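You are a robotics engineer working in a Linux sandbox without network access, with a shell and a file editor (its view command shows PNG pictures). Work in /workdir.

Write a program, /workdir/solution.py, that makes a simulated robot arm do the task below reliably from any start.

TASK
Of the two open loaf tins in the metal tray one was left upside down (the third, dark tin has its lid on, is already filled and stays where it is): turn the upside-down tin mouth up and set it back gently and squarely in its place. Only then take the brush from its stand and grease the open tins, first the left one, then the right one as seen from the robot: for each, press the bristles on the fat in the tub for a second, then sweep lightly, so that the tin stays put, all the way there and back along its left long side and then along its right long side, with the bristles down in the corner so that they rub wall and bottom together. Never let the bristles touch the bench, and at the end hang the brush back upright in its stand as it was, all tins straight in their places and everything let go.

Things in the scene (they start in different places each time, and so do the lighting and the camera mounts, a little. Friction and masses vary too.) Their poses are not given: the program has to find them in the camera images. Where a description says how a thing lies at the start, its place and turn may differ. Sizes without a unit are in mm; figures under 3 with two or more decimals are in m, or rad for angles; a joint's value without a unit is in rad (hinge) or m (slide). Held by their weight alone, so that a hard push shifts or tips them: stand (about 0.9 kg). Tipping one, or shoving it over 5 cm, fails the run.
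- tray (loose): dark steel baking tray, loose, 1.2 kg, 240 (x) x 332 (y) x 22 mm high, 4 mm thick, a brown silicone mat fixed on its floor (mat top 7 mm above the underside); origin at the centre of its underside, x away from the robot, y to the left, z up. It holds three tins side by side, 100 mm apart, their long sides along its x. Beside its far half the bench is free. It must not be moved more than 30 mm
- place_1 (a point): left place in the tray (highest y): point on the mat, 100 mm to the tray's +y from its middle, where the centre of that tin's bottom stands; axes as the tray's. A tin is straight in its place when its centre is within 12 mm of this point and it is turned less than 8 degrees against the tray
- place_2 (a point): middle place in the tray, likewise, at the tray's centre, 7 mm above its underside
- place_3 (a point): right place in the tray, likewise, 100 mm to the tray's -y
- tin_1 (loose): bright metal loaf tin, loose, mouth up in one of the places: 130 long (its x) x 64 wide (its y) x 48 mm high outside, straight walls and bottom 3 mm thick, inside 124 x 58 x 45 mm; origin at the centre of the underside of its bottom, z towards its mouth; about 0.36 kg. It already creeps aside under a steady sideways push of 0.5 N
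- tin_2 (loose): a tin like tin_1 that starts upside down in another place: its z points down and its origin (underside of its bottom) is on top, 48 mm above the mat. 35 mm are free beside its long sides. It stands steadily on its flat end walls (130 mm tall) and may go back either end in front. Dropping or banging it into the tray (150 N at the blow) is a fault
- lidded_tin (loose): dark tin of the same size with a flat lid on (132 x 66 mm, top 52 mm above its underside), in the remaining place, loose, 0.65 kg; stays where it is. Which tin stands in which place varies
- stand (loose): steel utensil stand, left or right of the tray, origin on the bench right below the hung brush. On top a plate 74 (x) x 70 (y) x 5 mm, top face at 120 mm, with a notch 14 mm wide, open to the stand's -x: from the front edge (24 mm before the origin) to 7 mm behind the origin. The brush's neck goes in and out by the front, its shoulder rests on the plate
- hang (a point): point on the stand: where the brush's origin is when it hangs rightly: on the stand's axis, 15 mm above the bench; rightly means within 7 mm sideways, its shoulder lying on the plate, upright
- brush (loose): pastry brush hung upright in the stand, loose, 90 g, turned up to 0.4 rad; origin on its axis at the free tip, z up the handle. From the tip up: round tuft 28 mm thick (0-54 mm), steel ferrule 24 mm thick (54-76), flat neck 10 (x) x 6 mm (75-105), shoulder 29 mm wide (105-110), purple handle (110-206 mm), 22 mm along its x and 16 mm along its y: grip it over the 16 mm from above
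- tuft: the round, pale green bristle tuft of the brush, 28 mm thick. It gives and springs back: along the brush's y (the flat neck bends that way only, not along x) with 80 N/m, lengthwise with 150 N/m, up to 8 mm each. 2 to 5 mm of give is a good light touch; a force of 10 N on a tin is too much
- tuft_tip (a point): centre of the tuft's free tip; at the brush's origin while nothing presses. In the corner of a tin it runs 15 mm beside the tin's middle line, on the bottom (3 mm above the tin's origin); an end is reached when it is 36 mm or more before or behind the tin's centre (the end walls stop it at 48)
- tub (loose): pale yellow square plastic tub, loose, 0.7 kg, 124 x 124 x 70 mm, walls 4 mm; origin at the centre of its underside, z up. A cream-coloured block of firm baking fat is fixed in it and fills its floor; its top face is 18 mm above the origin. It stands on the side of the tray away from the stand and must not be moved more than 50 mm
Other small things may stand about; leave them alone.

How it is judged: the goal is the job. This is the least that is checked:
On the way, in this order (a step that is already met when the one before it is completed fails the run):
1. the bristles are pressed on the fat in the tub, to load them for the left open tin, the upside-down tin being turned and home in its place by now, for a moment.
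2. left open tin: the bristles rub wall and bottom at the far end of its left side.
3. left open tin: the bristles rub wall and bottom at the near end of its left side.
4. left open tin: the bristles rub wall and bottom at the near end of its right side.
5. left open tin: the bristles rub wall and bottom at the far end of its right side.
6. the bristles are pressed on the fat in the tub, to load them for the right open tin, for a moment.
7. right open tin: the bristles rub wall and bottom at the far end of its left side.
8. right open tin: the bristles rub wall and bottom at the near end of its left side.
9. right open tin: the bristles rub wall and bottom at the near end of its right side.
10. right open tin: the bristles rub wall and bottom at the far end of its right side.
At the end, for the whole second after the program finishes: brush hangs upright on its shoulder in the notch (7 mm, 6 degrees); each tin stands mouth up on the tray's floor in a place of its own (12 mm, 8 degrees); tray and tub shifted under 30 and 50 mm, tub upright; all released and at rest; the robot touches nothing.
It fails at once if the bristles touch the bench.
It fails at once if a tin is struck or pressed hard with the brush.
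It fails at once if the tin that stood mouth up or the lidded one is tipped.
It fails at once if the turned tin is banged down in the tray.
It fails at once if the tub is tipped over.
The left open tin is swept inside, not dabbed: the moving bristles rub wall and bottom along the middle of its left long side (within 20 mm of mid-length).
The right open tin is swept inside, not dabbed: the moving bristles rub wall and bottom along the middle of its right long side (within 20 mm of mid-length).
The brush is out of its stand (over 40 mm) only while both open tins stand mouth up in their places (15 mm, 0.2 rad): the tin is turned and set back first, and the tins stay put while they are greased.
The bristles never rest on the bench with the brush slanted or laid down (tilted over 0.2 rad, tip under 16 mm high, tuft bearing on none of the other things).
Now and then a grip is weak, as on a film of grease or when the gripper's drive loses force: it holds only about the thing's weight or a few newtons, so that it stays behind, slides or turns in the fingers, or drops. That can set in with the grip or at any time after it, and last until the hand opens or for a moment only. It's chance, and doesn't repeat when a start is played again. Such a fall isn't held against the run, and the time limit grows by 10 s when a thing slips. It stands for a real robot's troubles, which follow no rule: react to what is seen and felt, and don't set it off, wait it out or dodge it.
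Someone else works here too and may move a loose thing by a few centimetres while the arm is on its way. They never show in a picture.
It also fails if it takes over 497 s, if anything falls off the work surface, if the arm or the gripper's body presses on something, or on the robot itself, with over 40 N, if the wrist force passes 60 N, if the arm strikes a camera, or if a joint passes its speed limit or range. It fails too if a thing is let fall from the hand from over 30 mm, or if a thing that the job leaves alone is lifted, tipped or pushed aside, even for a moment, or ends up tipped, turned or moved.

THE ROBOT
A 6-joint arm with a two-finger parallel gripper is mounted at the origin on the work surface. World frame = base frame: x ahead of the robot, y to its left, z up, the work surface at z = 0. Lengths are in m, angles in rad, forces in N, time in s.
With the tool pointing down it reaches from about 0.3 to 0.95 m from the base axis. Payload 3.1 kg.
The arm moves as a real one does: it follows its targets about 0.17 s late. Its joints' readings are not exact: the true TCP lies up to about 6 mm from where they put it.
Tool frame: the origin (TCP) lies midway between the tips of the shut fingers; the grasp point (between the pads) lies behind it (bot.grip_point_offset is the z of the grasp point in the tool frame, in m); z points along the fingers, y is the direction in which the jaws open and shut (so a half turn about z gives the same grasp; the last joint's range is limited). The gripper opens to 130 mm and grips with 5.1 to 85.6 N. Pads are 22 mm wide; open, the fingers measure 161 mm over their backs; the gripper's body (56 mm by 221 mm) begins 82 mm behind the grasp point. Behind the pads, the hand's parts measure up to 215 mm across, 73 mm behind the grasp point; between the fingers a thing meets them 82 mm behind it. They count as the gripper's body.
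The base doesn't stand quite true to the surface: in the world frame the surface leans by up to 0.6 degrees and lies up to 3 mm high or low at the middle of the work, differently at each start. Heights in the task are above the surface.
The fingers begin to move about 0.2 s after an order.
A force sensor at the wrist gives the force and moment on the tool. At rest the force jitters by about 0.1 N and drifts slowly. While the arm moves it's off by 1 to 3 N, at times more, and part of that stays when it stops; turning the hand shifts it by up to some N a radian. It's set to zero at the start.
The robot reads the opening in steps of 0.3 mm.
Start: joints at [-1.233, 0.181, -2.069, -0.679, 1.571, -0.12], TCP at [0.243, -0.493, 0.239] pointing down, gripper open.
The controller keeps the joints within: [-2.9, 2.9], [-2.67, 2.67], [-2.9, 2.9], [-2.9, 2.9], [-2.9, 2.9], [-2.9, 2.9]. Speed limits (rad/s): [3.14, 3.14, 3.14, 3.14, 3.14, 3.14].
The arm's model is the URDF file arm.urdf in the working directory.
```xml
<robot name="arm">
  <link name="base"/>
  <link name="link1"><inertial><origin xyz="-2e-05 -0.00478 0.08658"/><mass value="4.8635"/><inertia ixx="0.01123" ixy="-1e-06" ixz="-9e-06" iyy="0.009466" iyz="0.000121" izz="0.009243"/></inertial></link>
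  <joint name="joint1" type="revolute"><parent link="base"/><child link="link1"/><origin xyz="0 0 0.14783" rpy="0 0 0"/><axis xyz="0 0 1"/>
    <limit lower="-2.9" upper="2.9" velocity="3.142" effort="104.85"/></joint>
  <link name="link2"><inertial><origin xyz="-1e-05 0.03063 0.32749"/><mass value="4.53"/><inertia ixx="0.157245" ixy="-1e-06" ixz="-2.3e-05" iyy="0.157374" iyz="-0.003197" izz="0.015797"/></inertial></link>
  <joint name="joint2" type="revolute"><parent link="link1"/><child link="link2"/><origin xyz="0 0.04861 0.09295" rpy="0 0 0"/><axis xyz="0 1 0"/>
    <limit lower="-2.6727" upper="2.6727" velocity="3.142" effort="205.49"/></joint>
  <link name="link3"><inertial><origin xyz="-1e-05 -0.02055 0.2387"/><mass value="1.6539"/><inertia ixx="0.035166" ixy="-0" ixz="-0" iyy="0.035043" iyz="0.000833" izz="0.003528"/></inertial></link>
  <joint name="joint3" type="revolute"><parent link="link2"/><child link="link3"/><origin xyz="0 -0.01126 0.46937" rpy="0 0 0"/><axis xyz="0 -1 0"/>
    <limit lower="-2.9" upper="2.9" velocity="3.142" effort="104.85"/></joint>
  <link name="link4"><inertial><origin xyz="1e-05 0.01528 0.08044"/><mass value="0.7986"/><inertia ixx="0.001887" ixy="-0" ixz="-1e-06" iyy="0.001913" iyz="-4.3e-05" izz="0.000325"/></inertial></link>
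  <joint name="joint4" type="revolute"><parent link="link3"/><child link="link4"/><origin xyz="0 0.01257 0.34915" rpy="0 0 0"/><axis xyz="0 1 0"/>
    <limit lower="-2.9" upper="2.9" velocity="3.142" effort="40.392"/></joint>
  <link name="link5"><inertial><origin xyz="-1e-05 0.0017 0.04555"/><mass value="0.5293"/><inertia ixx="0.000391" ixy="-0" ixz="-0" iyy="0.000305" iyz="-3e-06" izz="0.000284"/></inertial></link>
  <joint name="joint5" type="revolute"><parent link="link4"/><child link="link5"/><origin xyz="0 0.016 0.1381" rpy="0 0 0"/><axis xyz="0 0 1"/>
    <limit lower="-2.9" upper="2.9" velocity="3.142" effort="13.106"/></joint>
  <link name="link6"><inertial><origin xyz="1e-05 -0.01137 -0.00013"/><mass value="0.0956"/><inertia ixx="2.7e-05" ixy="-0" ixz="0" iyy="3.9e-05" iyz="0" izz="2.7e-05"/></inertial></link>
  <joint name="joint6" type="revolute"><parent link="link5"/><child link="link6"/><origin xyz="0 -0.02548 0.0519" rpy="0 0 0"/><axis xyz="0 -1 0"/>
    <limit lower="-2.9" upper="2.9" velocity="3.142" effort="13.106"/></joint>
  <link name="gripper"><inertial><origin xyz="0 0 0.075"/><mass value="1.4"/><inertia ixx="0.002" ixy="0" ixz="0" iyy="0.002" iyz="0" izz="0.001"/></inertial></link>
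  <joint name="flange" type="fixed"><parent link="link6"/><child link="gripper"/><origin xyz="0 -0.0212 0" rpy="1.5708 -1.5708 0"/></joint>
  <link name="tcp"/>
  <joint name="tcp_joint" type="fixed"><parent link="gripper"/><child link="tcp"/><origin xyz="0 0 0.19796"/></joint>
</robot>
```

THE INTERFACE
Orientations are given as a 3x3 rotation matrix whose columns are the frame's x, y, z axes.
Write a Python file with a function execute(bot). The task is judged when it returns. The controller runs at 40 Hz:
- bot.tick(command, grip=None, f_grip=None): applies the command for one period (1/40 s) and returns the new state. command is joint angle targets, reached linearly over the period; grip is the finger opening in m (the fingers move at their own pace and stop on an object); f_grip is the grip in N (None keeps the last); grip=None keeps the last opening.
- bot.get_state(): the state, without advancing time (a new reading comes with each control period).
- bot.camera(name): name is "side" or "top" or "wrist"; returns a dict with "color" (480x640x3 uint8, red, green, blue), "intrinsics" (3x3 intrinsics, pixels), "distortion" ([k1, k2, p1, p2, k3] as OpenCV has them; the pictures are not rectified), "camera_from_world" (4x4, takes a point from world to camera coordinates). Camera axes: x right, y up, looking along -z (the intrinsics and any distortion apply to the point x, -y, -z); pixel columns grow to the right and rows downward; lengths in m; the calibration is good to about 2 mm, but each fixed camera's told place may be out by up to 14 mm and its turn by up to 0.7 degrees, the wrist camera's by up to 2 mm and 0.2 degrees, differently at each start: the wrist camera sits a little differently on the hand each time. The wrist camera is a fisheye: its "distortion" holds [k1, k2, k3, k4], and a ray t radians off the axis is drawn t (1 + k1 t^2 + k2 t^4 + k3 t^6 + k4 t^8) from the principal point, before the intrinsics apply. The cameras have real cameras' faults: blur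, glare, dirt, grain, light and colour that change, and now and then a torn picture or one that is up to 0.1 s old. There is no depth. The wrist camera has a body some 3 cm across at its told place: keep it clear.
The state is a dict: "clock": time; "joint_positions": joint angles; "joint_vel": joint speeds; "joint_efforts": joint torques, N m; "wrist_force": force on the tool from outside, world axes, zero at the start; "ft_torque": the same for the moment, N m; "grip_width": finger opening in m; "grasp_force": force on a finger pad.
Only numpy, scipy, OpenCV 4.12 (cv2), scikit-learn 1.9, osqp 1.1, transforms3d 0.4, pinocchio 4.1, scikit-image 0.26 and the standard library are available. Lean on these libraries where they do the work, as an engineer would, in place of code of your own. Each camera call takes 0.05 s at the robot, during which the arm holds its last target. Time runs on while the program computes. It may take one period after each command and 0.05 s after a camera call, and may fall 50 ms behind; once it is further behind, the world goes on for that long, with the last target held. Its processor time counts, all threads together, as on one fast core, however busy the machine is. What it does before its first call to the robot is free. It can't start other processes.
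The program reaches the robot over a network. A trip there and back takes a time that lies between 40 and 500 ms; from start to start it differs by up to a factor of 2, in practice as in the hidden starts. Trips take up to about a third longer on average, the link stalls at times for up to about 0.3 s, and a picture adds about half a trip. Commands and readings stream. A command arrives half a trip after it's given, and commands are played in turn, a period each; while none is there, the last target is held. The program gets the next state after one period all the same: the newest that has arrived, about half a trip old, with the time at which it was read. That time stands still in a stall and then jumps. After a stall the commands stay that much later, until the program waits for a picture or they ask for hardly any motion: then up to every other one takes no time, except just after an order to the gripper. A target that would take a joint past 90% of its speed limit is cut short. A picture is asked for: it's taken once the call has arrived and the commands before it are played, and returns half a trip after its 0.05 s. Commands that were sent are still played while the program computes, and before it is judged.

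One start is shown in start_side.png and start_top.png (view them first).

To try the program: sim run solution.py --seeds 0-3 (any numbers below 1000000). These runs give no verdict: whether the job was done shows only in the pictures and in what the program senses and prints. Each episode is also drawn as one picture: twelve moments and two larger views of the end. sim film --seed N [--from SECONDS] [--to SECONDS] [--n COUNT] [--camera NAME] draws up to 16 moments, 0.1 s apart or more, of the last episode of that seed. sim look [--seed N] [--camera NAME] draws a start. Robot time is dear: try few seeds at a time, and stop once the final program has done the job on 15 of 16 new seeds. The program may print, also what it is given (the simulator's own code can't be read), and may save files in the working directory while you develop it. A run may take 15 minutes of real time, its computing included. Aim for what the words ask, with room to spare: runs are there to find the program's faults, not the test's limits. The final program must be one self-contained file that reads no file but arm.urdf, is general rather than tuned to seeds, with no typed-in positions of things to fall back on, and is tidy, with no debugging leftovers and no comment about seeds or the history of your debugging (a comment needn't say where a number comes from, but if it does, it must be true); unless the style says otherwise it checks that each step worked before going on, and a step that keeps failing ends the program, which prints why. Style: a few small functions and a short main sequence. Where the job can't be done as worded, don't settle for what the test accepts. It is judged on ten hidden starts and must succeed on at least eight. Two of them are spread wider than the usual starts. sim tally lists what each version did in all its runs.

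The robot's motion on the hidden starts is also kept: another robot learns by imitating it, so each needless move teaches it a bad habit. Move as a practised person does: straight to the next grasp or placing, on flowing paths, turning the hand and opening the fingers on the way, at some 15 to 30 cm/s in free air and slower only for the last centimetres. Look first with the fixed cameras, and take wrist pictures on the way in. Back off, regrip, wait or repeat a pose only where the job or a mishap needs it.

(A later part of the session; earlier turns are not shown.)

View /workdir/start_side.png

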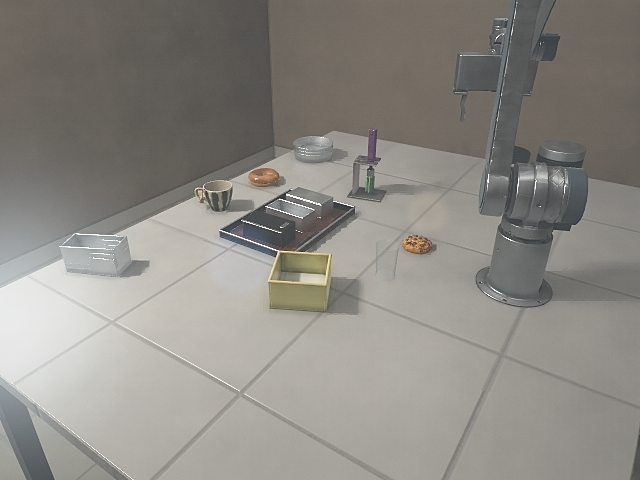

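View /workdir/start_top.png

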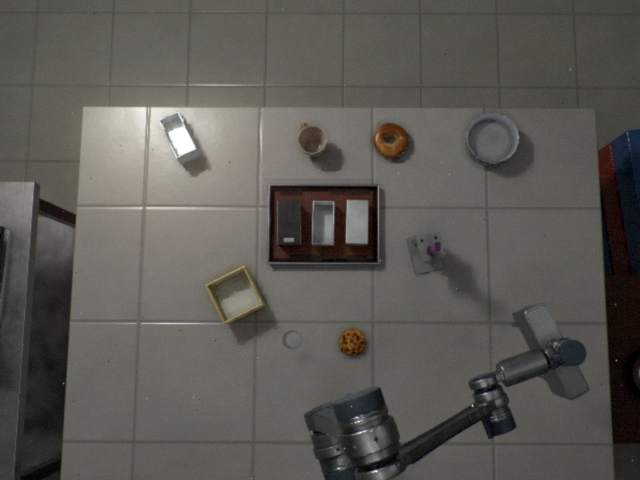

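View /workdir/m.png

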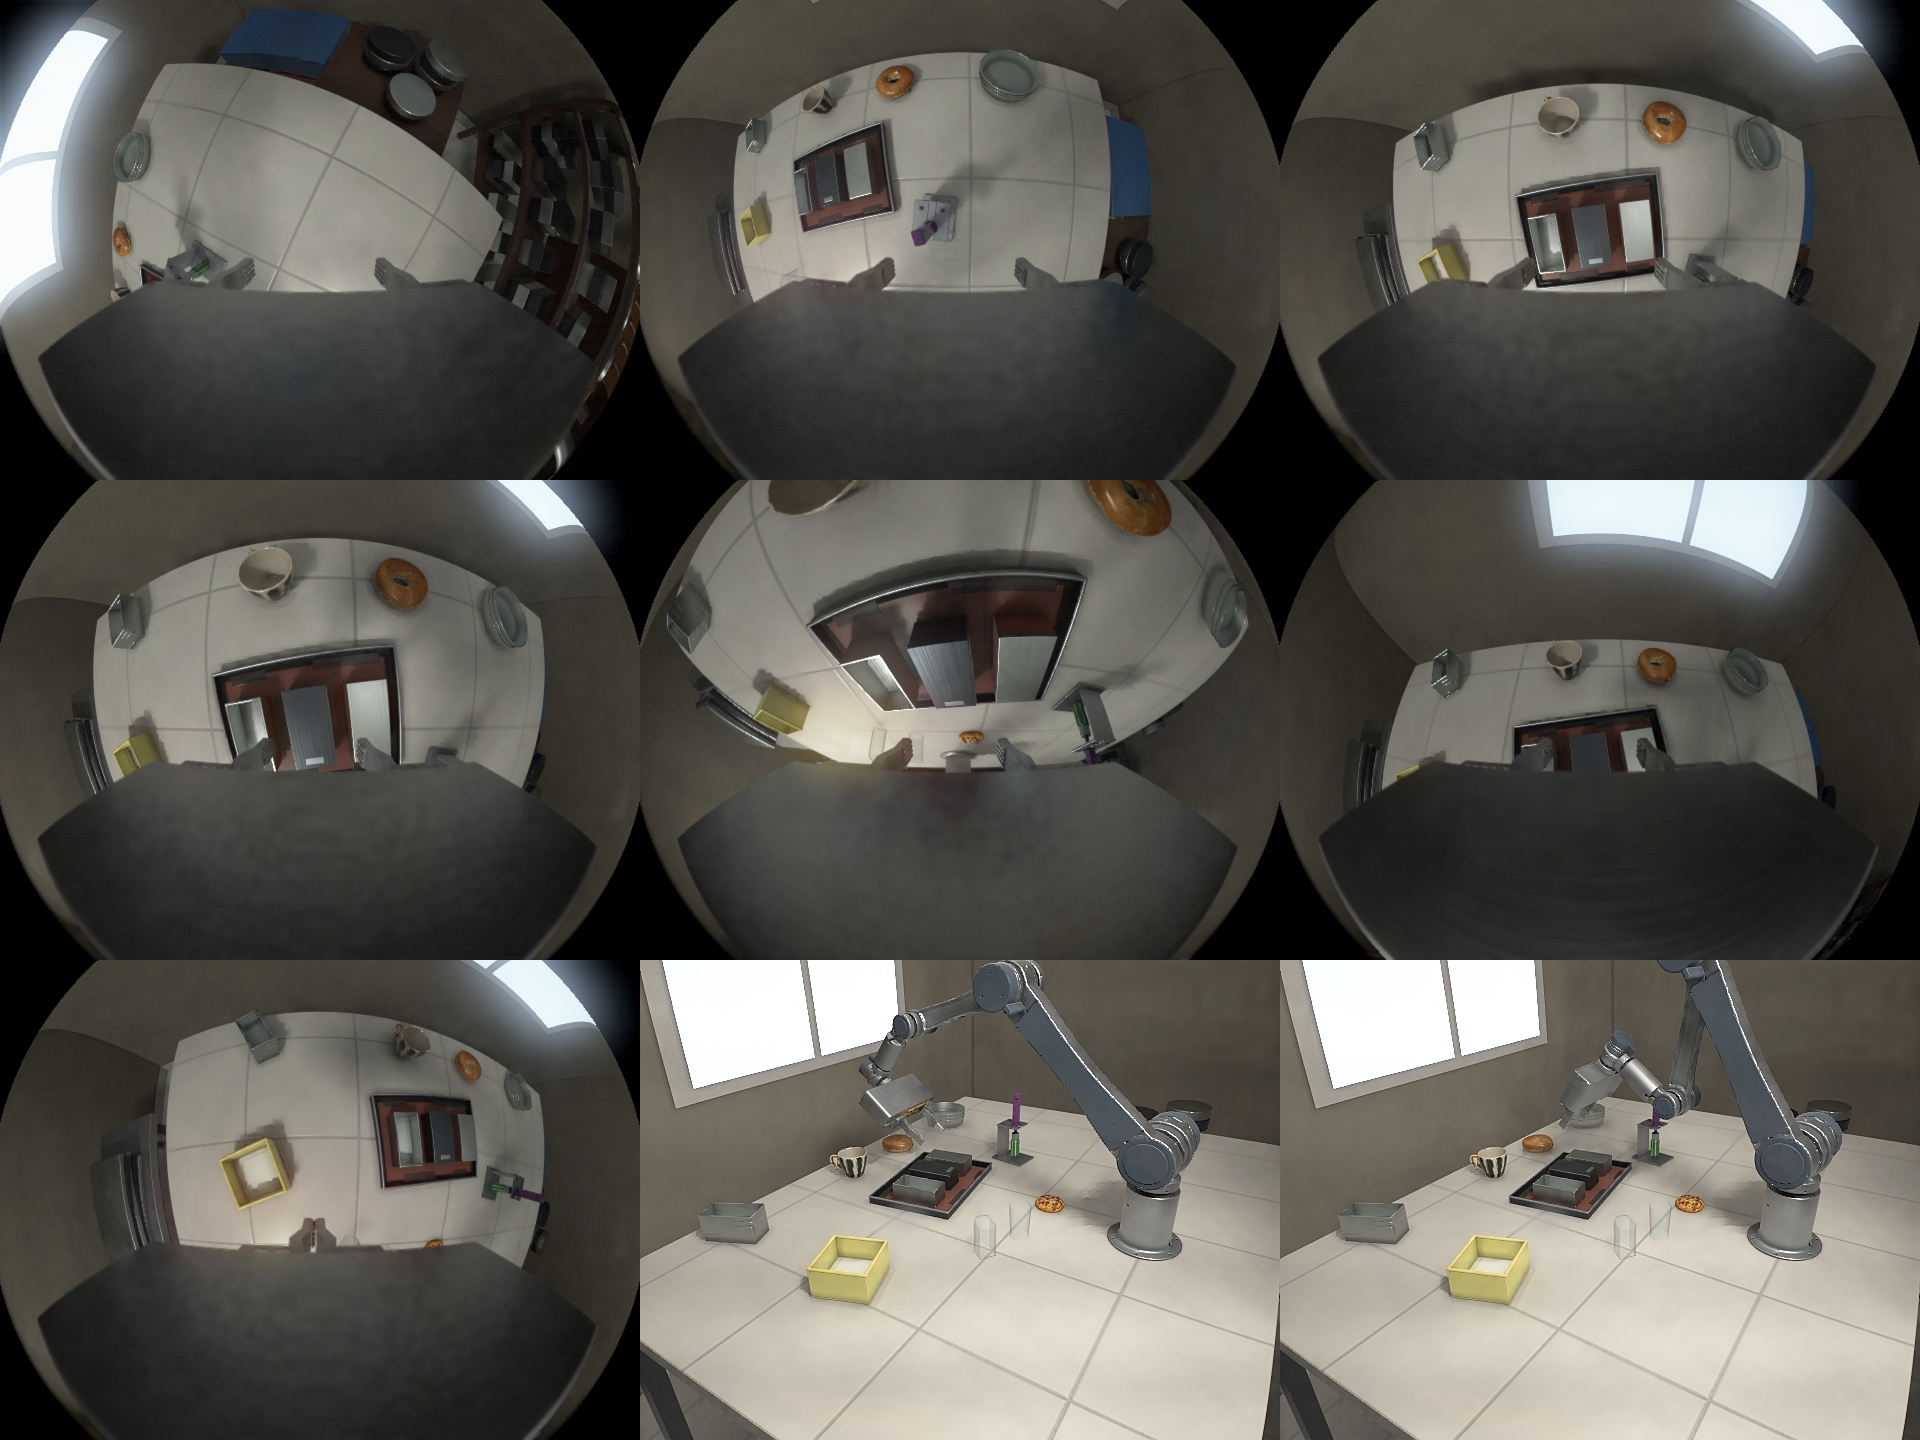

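```bash
cd /workdir; cat > dev/v2.py <<'E'
import pickle,numpy as np,cv2
log,pics=pickle.load(open('data/probe0.pk','rb'))
w=[p[1]['color'][...,::-1] for p in pics if p[0]=='wrist']
o=[p[1]['color'][...,::-1] for p in pics if p[0]=='side']
def z(im,x,y,s): return cv2.resize(im[y:y+s,x:x+s],(600,600),interpolation=cv2.INTER_CUBIC)
a=cv2.imread('looks/side_7.png');b=cv2.imread('looks/side_2.png')
cv2.imwrite('m.png',np.vstack([np.hstack([z(w[1],245,170,100),z(w[3],210,130,200),z(w[4],160,80,300)]),np.hstack([z(a,420,40,100),z(b,185,205,110),z(o[2],200,90,120)])]))
E
python3 dev/v2.py
(time (for s in $(seq 12 59); do p=$(sim look --seed $s --camera top | awk '{print $2}'); mv $p looks/top_$s.png; p=$(sim look --seed $s --camera side | awk '{print $2}'); mv $p looks/side_$s.png; done)) 2>&1 | grep real
```

View /workdir/m.png

```text
real	2m55.891s
```

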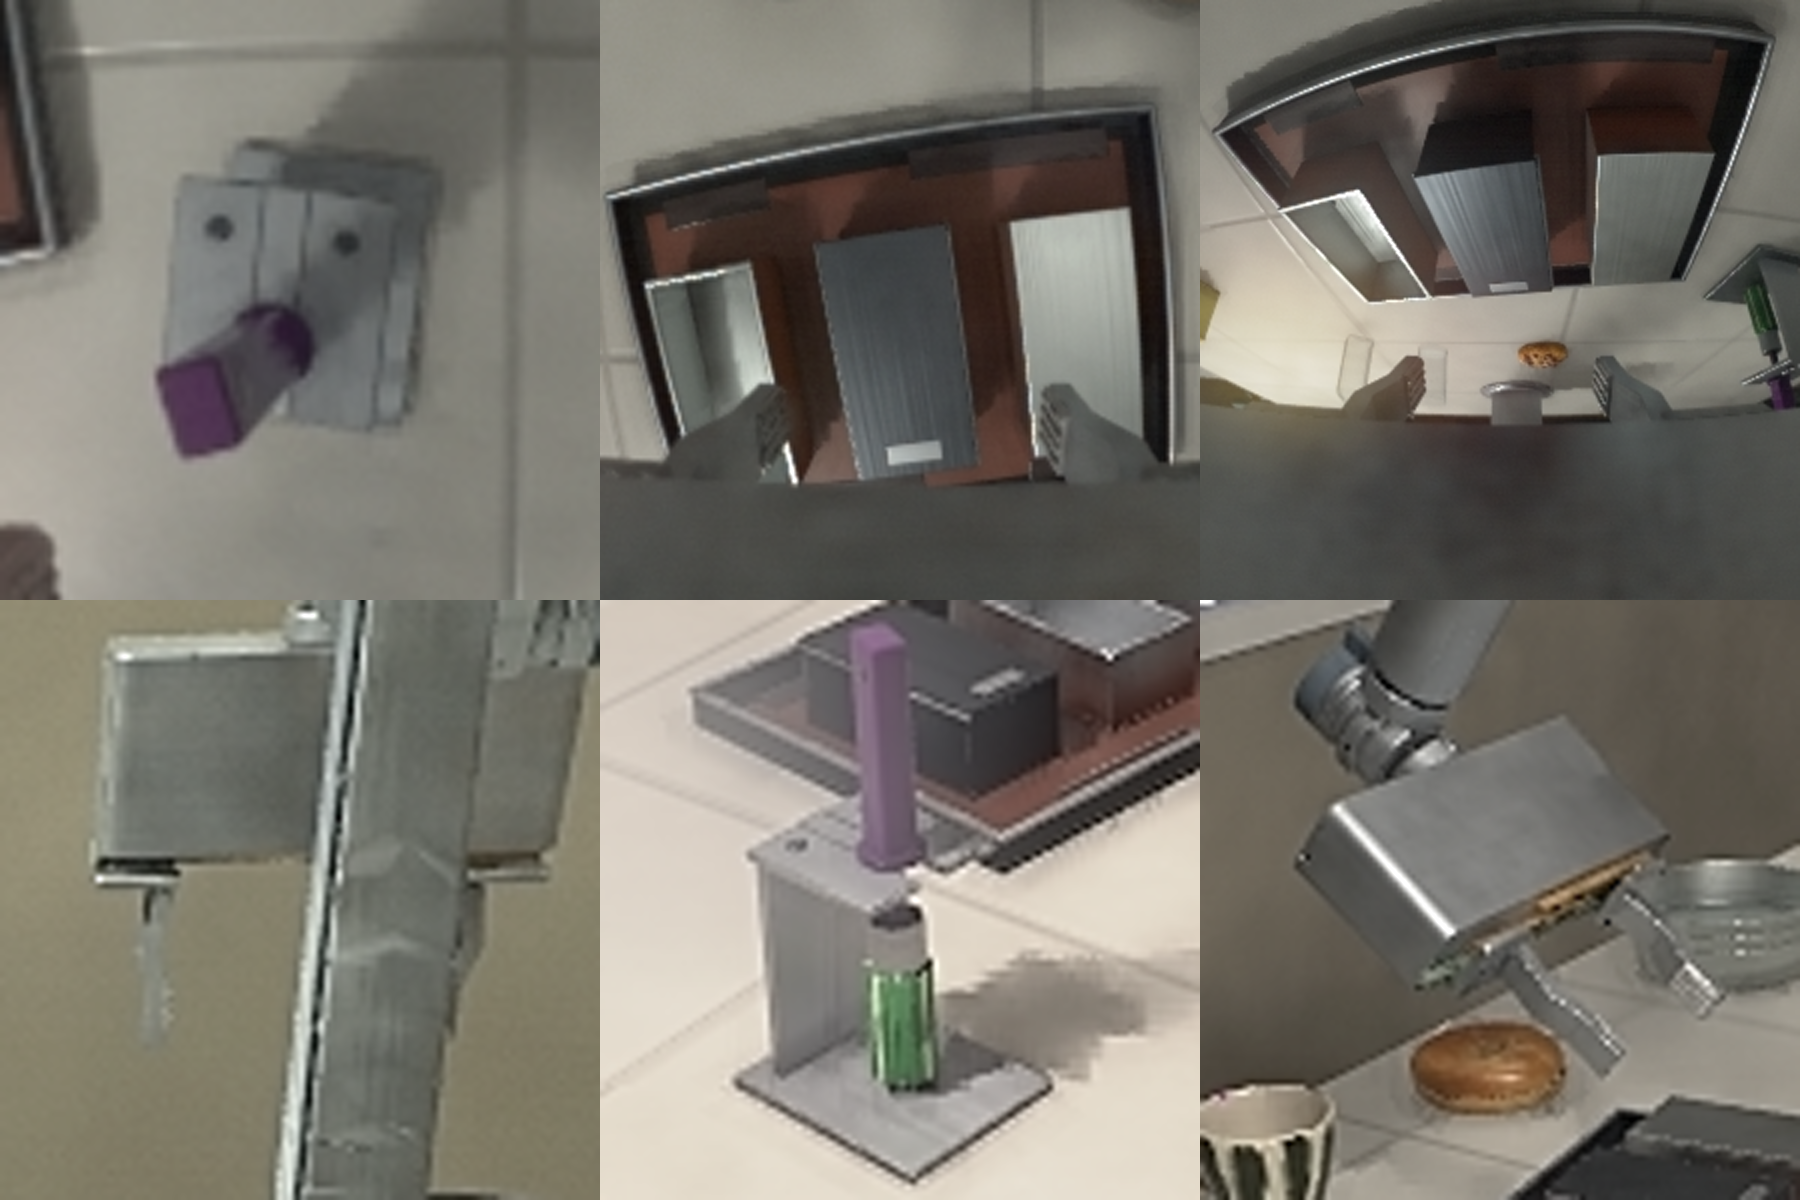

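```bash
cd /workdir; cat > dev/vis.py <<'E'
import cv2
import numpy as np
from scipy.ndimage import map_coordinates
from scipy.optimize import minimize
cv2.setNumThreads(1)

class View:
    """One picture with its calibration."""

    def __init__(self, picture):
        self.rgb = picture["color"].astype(np.float32)
        self.K, self.k = picture["intrinsics"], picture["distortion"]
        self.from_world = np.diag([1., -1, -1, 1]) @ picture["camera_from_world"]

    def pixels(self, points):
        p = points @ self.from_world[:3, :3].T + self.from_world[:3, 3]
        r = np.hypot(p[..., 0], p[..., 1]) + 1e-9
        if len(self.k) == 4:
            t, radial = np.arctan2(r, p[..., 2]), self.k
        else:
            t, radial = np.minimum(r / p[..., 2], 0.9), np.take(self.k, [0, 1, 4])
        scale = t * np.polyval([*radial[::-1], 1], t * t) / r
        return p[..., :2] * scale[..., None] * np.diag(self.K)[:2] + self.K[:2, 2]

    def plan(self, xy, z):
        """The picture's colours at the places xy on height z, with the bench made white."""
        uv = self.pixels(np.dstack([xy, np.full(xy.shape[:2], z)])).astype(np.float32)
        rgb = cv2.remap(self.rgb, uv, None, cv2.INTER_LINEAR, borderMode=cv2.BORDER_REPLICATE) + 8
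        return rgb / np.median(rgb[::4, ::4], axis=(0, 1))

CELL=0.004
def grid(x0,x1,y0,y1,step=CELL):
    return np.dstack(np.meshgrid(np.arange(x0,x1,step),np.arange(y0,y1,step),indexing='ij'))

def best_frame(image, xy, half, band, turns, inner=0):
    """Place and turn of the rectangular band that stands out most from its surroundings."""
    n=int((np.hypot(*half)+band)/CELL)+2
    x,y=np.mgrid[-n:n+1,-n:n+1]*CELL
    best=[]
    for a in turns:
        d=np.maximum(abs(x*np.cos(a)+y*np.sin(a))-half[0],abs(y*np.cos(a)-x*np.sin(a))-half[1])
        inside,outside=(d<0)&(d>-band),(d>0)&(d<band)
        k=inside/inside.sum()-outside/outside.sum()
        s=cv2.filter2D(image,-1,k.astype(np.float32),borderType=cv2.BORDER_REPLICATE)
        i=np.unravel_index(s.argmax(),s.shape)
        best.append((s[i],*xy[i],a))
    return max(best)

def tint(rgb,kind):
    r,g,b=np.moveaxis(np.log(rgb),-1,0)
    return np.clip({'yellow':np.minimum(r,g)-b-abs(r-g),'purple':np.minimum(r,b)-g,'green':g-np.maximum(r,b)}[kind],0,.4)

def survey(top,side):
    xy=grid(.22,.95,-.75,.75)
    tray=best_frame(-np.log(top.plan(xy,.02)[...,1]),xy,(.12,.166),.02,np.arange(-.5,.51,.04))
    tub=best_frame(tint(top.plan(xy,.06),'yellow'),xy,(.066,.066),.018,np.arange(-.8,.8,.2))
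    p=[np.mean([tint(v.plan(xy,z),'purple') for z in (.14,.17,.2)],axis=0) for v in (top,side)]
    s=sum(cv2.GaussianBlur(a,(0,0),2) for a in p)
    i=np.unravel_index(s.argmax(),s.shape)
    s2=s.copy(); s2[np.linalg.norm(xy-xy[i],axis=2)<.12]=0
    return tray,tub,(s[i],*xy[i],s2.max())
E
cat > dev/t1.py <<'E'
import sys,pickle,time; sys.path.insert(0,'dev')
from vis import *
log,pics=pickle.load(open('data/probe0.pk','rb'))
T=[]
for s in range(60):
    v=[View({**pics[i][1],'color':cv2.imread(f'looks/{n}_{s}.png')[...,::-1]}) for i,n in enumerate(['top','side'])]
    t=time.time();r=survey(*v);t=time.time()-t
    print(s,*[' '.join(f'{x:.2f}' for x in a)+' |' for a in r])
    im=v[0].rgb[...,::-1].astype(np.uint8).copy()
    for a,z in zip(r,(.02,.06,.2)): cv2.circle(im,tuple(v[0].pixels(np.array([a[1],a[2],z])).astype(int)),9,(0,255,0),2)
    T.append(cv2.resize(im[100:380,60:600],None,fx=.6,fy=.6,interpolation=cv2.INTER_AREA))
print(t)
cv2.imwrite('m.png',np.vstack([np.hstack(T[i*6:i*6+6]) for i in range(10)]))
E
python3 dev/t1.py
```

View /workdir/m.png

```text
0 0.94 0.60 -0.02 -0.18 | 0.12 0.39 0.39 0.40 | 0.50 0.44 -0.39 0.24 |
1 1.06 0.58 0.04 0.14 | 0.18 0.48 0.49 0.40 | 0.51 0.45 -0.25 0.21 |
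2 1.52 0.66 0.04 -0.18 | 0.22 0.47 -0.25 -0.20 | 0.19 0.50 0.39 0.11 |
3 1.13 0.66 0.02 -0.02 | 0.21 0.56 0.40 0.20 | 0.44 0.39 -0.31 0.33 |
4 1.33 0.64 -0.07 -0.18 | 0.22 0.47 0.31 -0.00 | 0.31 0.59 -0.35 0.21 |
5 1.13 0.55 -0.04 -0.06 | 0.20 0.45 -0.39 -0.20 | 0.51 0.37 0.36 0.12 |
6 1.46 0.52 0.12 -0.06 | 0.15 0.37 -0.22 -0.00 | 0.45 0.42 0.39 0.14 |
7 1.26 0.55 -0.02 -0.14 | 0.19 0.54 0.26 -0.40 | 0.31 0.43 -0.47 0.28 |
8 1.11 0.63 0.14 0.06 | 0.19 0.54 -0.27 -0.00 | 0.22 0.35 0.37 0.09 |
9 1.12 0.55 0.05 0.10 | 0.16 0.56 0.32 -0.00 | 0.27 0.38 -0.46 0.23 |
10 1.33 0.69 0.08 -0.18 | 0.18 0.37 -0.33 -0.20 | 0.26 0.42 0.35 0.12 |
11 0.55 0.44 -0.06 -0.18 | 0.17 0.38 0.47 0.20 | 0.20 0.50 -0.53 0.18 |
12 1.23 0.67 -0.04 -0.14 | 0.15 0.46 0.37 -0.80 | 0.34 0.36 -0.29 0.16 |
13 1.07 0.65 0.03 -0.10 | 0.19 0.57 -0.31 0.60 | 0.37 0.53 0.33 0.16 |
14 1.02 0.65 0.06 0.06 | 0.14 0.55 -0.29 -0.60 | 0.27 0.44 0.44 0.08 |
15 0.99 0.55 0.01 -0.18 | 0.17 0.54 -0.43 0.20 | 0.24 0.41 0.33 0.07 |
16 1.10 0.59 0.04 -0.06 | 0.16 0.52 -0.39 -0.60 | 0.34 0.40 0.28 0.18 |
17 1.43 0.63 -0.01 -0.06 | 0.12 0.39 -0.35 0.40 | 0.50 0.50 0.41 0.15 |
18 1.03 0.49 -0.06 -0.18 | 0.20 0.39 -0.41 -0.00 | 0.25 0.44 0.40 0.08 |
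19 1.31 0.65 0.14 -0.18 | 0.11 0.34 -0.24 0.20 | 0.49 0.43 0.45 0.11 |
20 1.16 0.58 -0.03 -0.02 | 0.13 0.35 -0.27 -0.00 | 0.30 0.50 0.43 0.11 |
21 1.16 0.46 -0.03 -0.14 | 0.18 0.36 0.44 -0.20 | 0.48 0.43 -0.32 0.21 |
22 1.26 0.61 -0.12 0.02 | 0.17 0.33 -0.41 -0.20 | 0.38 0.51 0.42 0.09 |
23 0.89 0.60 0.08 -0.18 | 0.21 0.48 0.47 0.60 | 0.40 0.46 -0.41 0.29 |
24 1.47 0.49 -0.09 -0.06 | 0.25 0.34 -0.41 -0.80 | 0.43 0.41 0.43 0.23 |
25 0.89 0.59 -0.10 -0.02 | 0.13 0.37 -0.31 -0.00 | 0.31 0.32 0.29 0.11 |
26 1.18 0.64 0.05 0.02 | 0.17 0.41 0.43 -0.20 | 0.43 0.47 -0.24 0.17 |
27 1.11 0.64 -0.05 -0.10 | 0.18 0.43 -0.38 0.20 | 0.25 0.57 0.27 0.10 |
28 1.22 0.50 0.11 -0.18 | 0.17 0.54 -0.35 0.40 | 0.25 0.43 0.49 0.07 |
29 1.29 0.60 -0.06 -0.06 | 0.19 0.31 -0.27 0.20 | 0.35 0.56 0.30 0.09 |
30 1.35 0.63 0.12 0.02 | 0.16 0.35 0.48 -0.00 | 0.28 0.41 -0.41 0.12 |
31 1.12 0.54 -0.01 -0.06 | 0.18 0.42 -0.28 0.40 | 0.36 0.48 0.45 0.13 |
32 1.16 0.57 -0.02 -0.06 | 0.13 0.56 0.42 0.60 | 0.41 0.48 -0.35 0.24 |
33 1.44 0.68 0.07 -0.14 | 0.24 0.50 -0.30 -0.20 | 0.39 0.50 0.41 0.16 |
34 1.34 0.47 0.04 0.02 | 0.18 0.30 -0.31 -0.00 | 0.32 0.40 0.37 0.15 |
35 1.43 0.51 0.10 0.14 | 0.18 0.44 -0.44 -0.00 | 0.48 0.33 0.43 0.09 |
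36 0.99 0.50 0.02 -0.06 | 0.16 0.57 0.34 -0.20 | 0.47 0.33 -0.25 0.19 |
37 1.18 0.66 -0.01 0.06 | 0.13 0.51 0.38 -0.00 | 0.35 0.41 -0.39 0.25 |
38 0.93 0.67 -0.02 -0.02 | 0.22 0.49 0.34 -0.40 | 0.41 0.36 -0.36 0.18 |
39 0.60 0.67 0.07 -0.10 | 0.12 0.46 -0.25 0.20 | 0.26 0.33 0.40 0.13 |
40 1.32 0.60 0.01 -0.14 | 0.17 0.40 -0.29 -0.40 | 0.52 0.38 0.32 0.13 |
41 0.55 0.68 0.12 0.10 | 0.14 0.52 -0.27 -0.20 | 0.32 0.37 0.37 0.12 |
42 1.24 0.59 0.11 0.02 | 0.22 0.41 -0.37 0.20 | 0.25 0.46 0.35 0.10 |
43 1.43 0.58 -0.05 0.06 | 0.13 0.46 0.30 0.40 | 0.60 0.48 -0.42 0.25 |
44 0.98 0.59 0.02 0.14 | 0.12 0.56 0.33 -0.20 | 0.34 0.44 -0.41 0.24 |
45 1.23 0.47 0.01 0.06 | 0.17 0.51 -0.42 -0.20 | 0.47 0.44 0.49 0.10 |
46 1.20 0.55 -0.08 0.02 | 0.22 0.43 -0.42 -0.00 | 0.40 0.48 0.40 0.10 |
47 0.99 0.49 0.11 -0.14 | 0.20 0.46 -0.29 0.60 | 0.34 0.55 0.47 0.14 |
48 1.34 0.54 -0.09 0.02 | 0.20 0.47 -0.39 -0.40 | 0.41 0.46 0.29 0.18 |
49 1.28 0.61 -0.03 0.06 | 0.17 0.47 -0.35 -0.00 | 0.45 0.49 0.37 0.14 |
50 1.35 0.58 0.01 0.14 | 0.19 0.44 -0.39 -0.40 | 0.33 0.50 0.25 0.16 |
51 1.36 0.55 -0.05 -0.14 | 0.22 0.43 -0.45 -0.40 | 0.59 0.52 0.25 0.24 |
52 1.33 0.52 0.15 -0.18 | 0.16 0.41 -0.39 -0.20 | 0.42 0.42 0.43 0.14 |
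53 1.15 0.60 0.05 0.14 | 0.20 0.47 0.38 0.40 | 0.23 0.50 -0.47 0.15 |
54 1.04 0.49 -0.00 0.02 | 0.15 0.60 0.30 -0.60 | 0.32 0.38 -0.46 0.10 |
55 1.22 0.67 0.06 -0.10 | 0.24 0.54 0.45 -0.00 | 0.29 0.41 -0.36 0.19 |
56 1.18 0.60 -0.02 0.10 | 0.18 0.40 -0.34 0.20 | 0.42 0.35 0.39 0.11 |
57 1.08 0.69 0.02 -0.06 | 0.19 0.35 -0.31 -0.40 | 0.53 0.51 0.43 0.24 |
58 1.24 0.56 0.01 -0.10 | 0.15 0.42 0.41 -0.40 | 0.22 0.53 -0.31 0.09 |
59 0.98 0.53 -0.01 -0.06 | 0.19 0.46 -0.35 -0.40 | 0.35 0.39 0.41 0.16 |
0.16031193733215332
```

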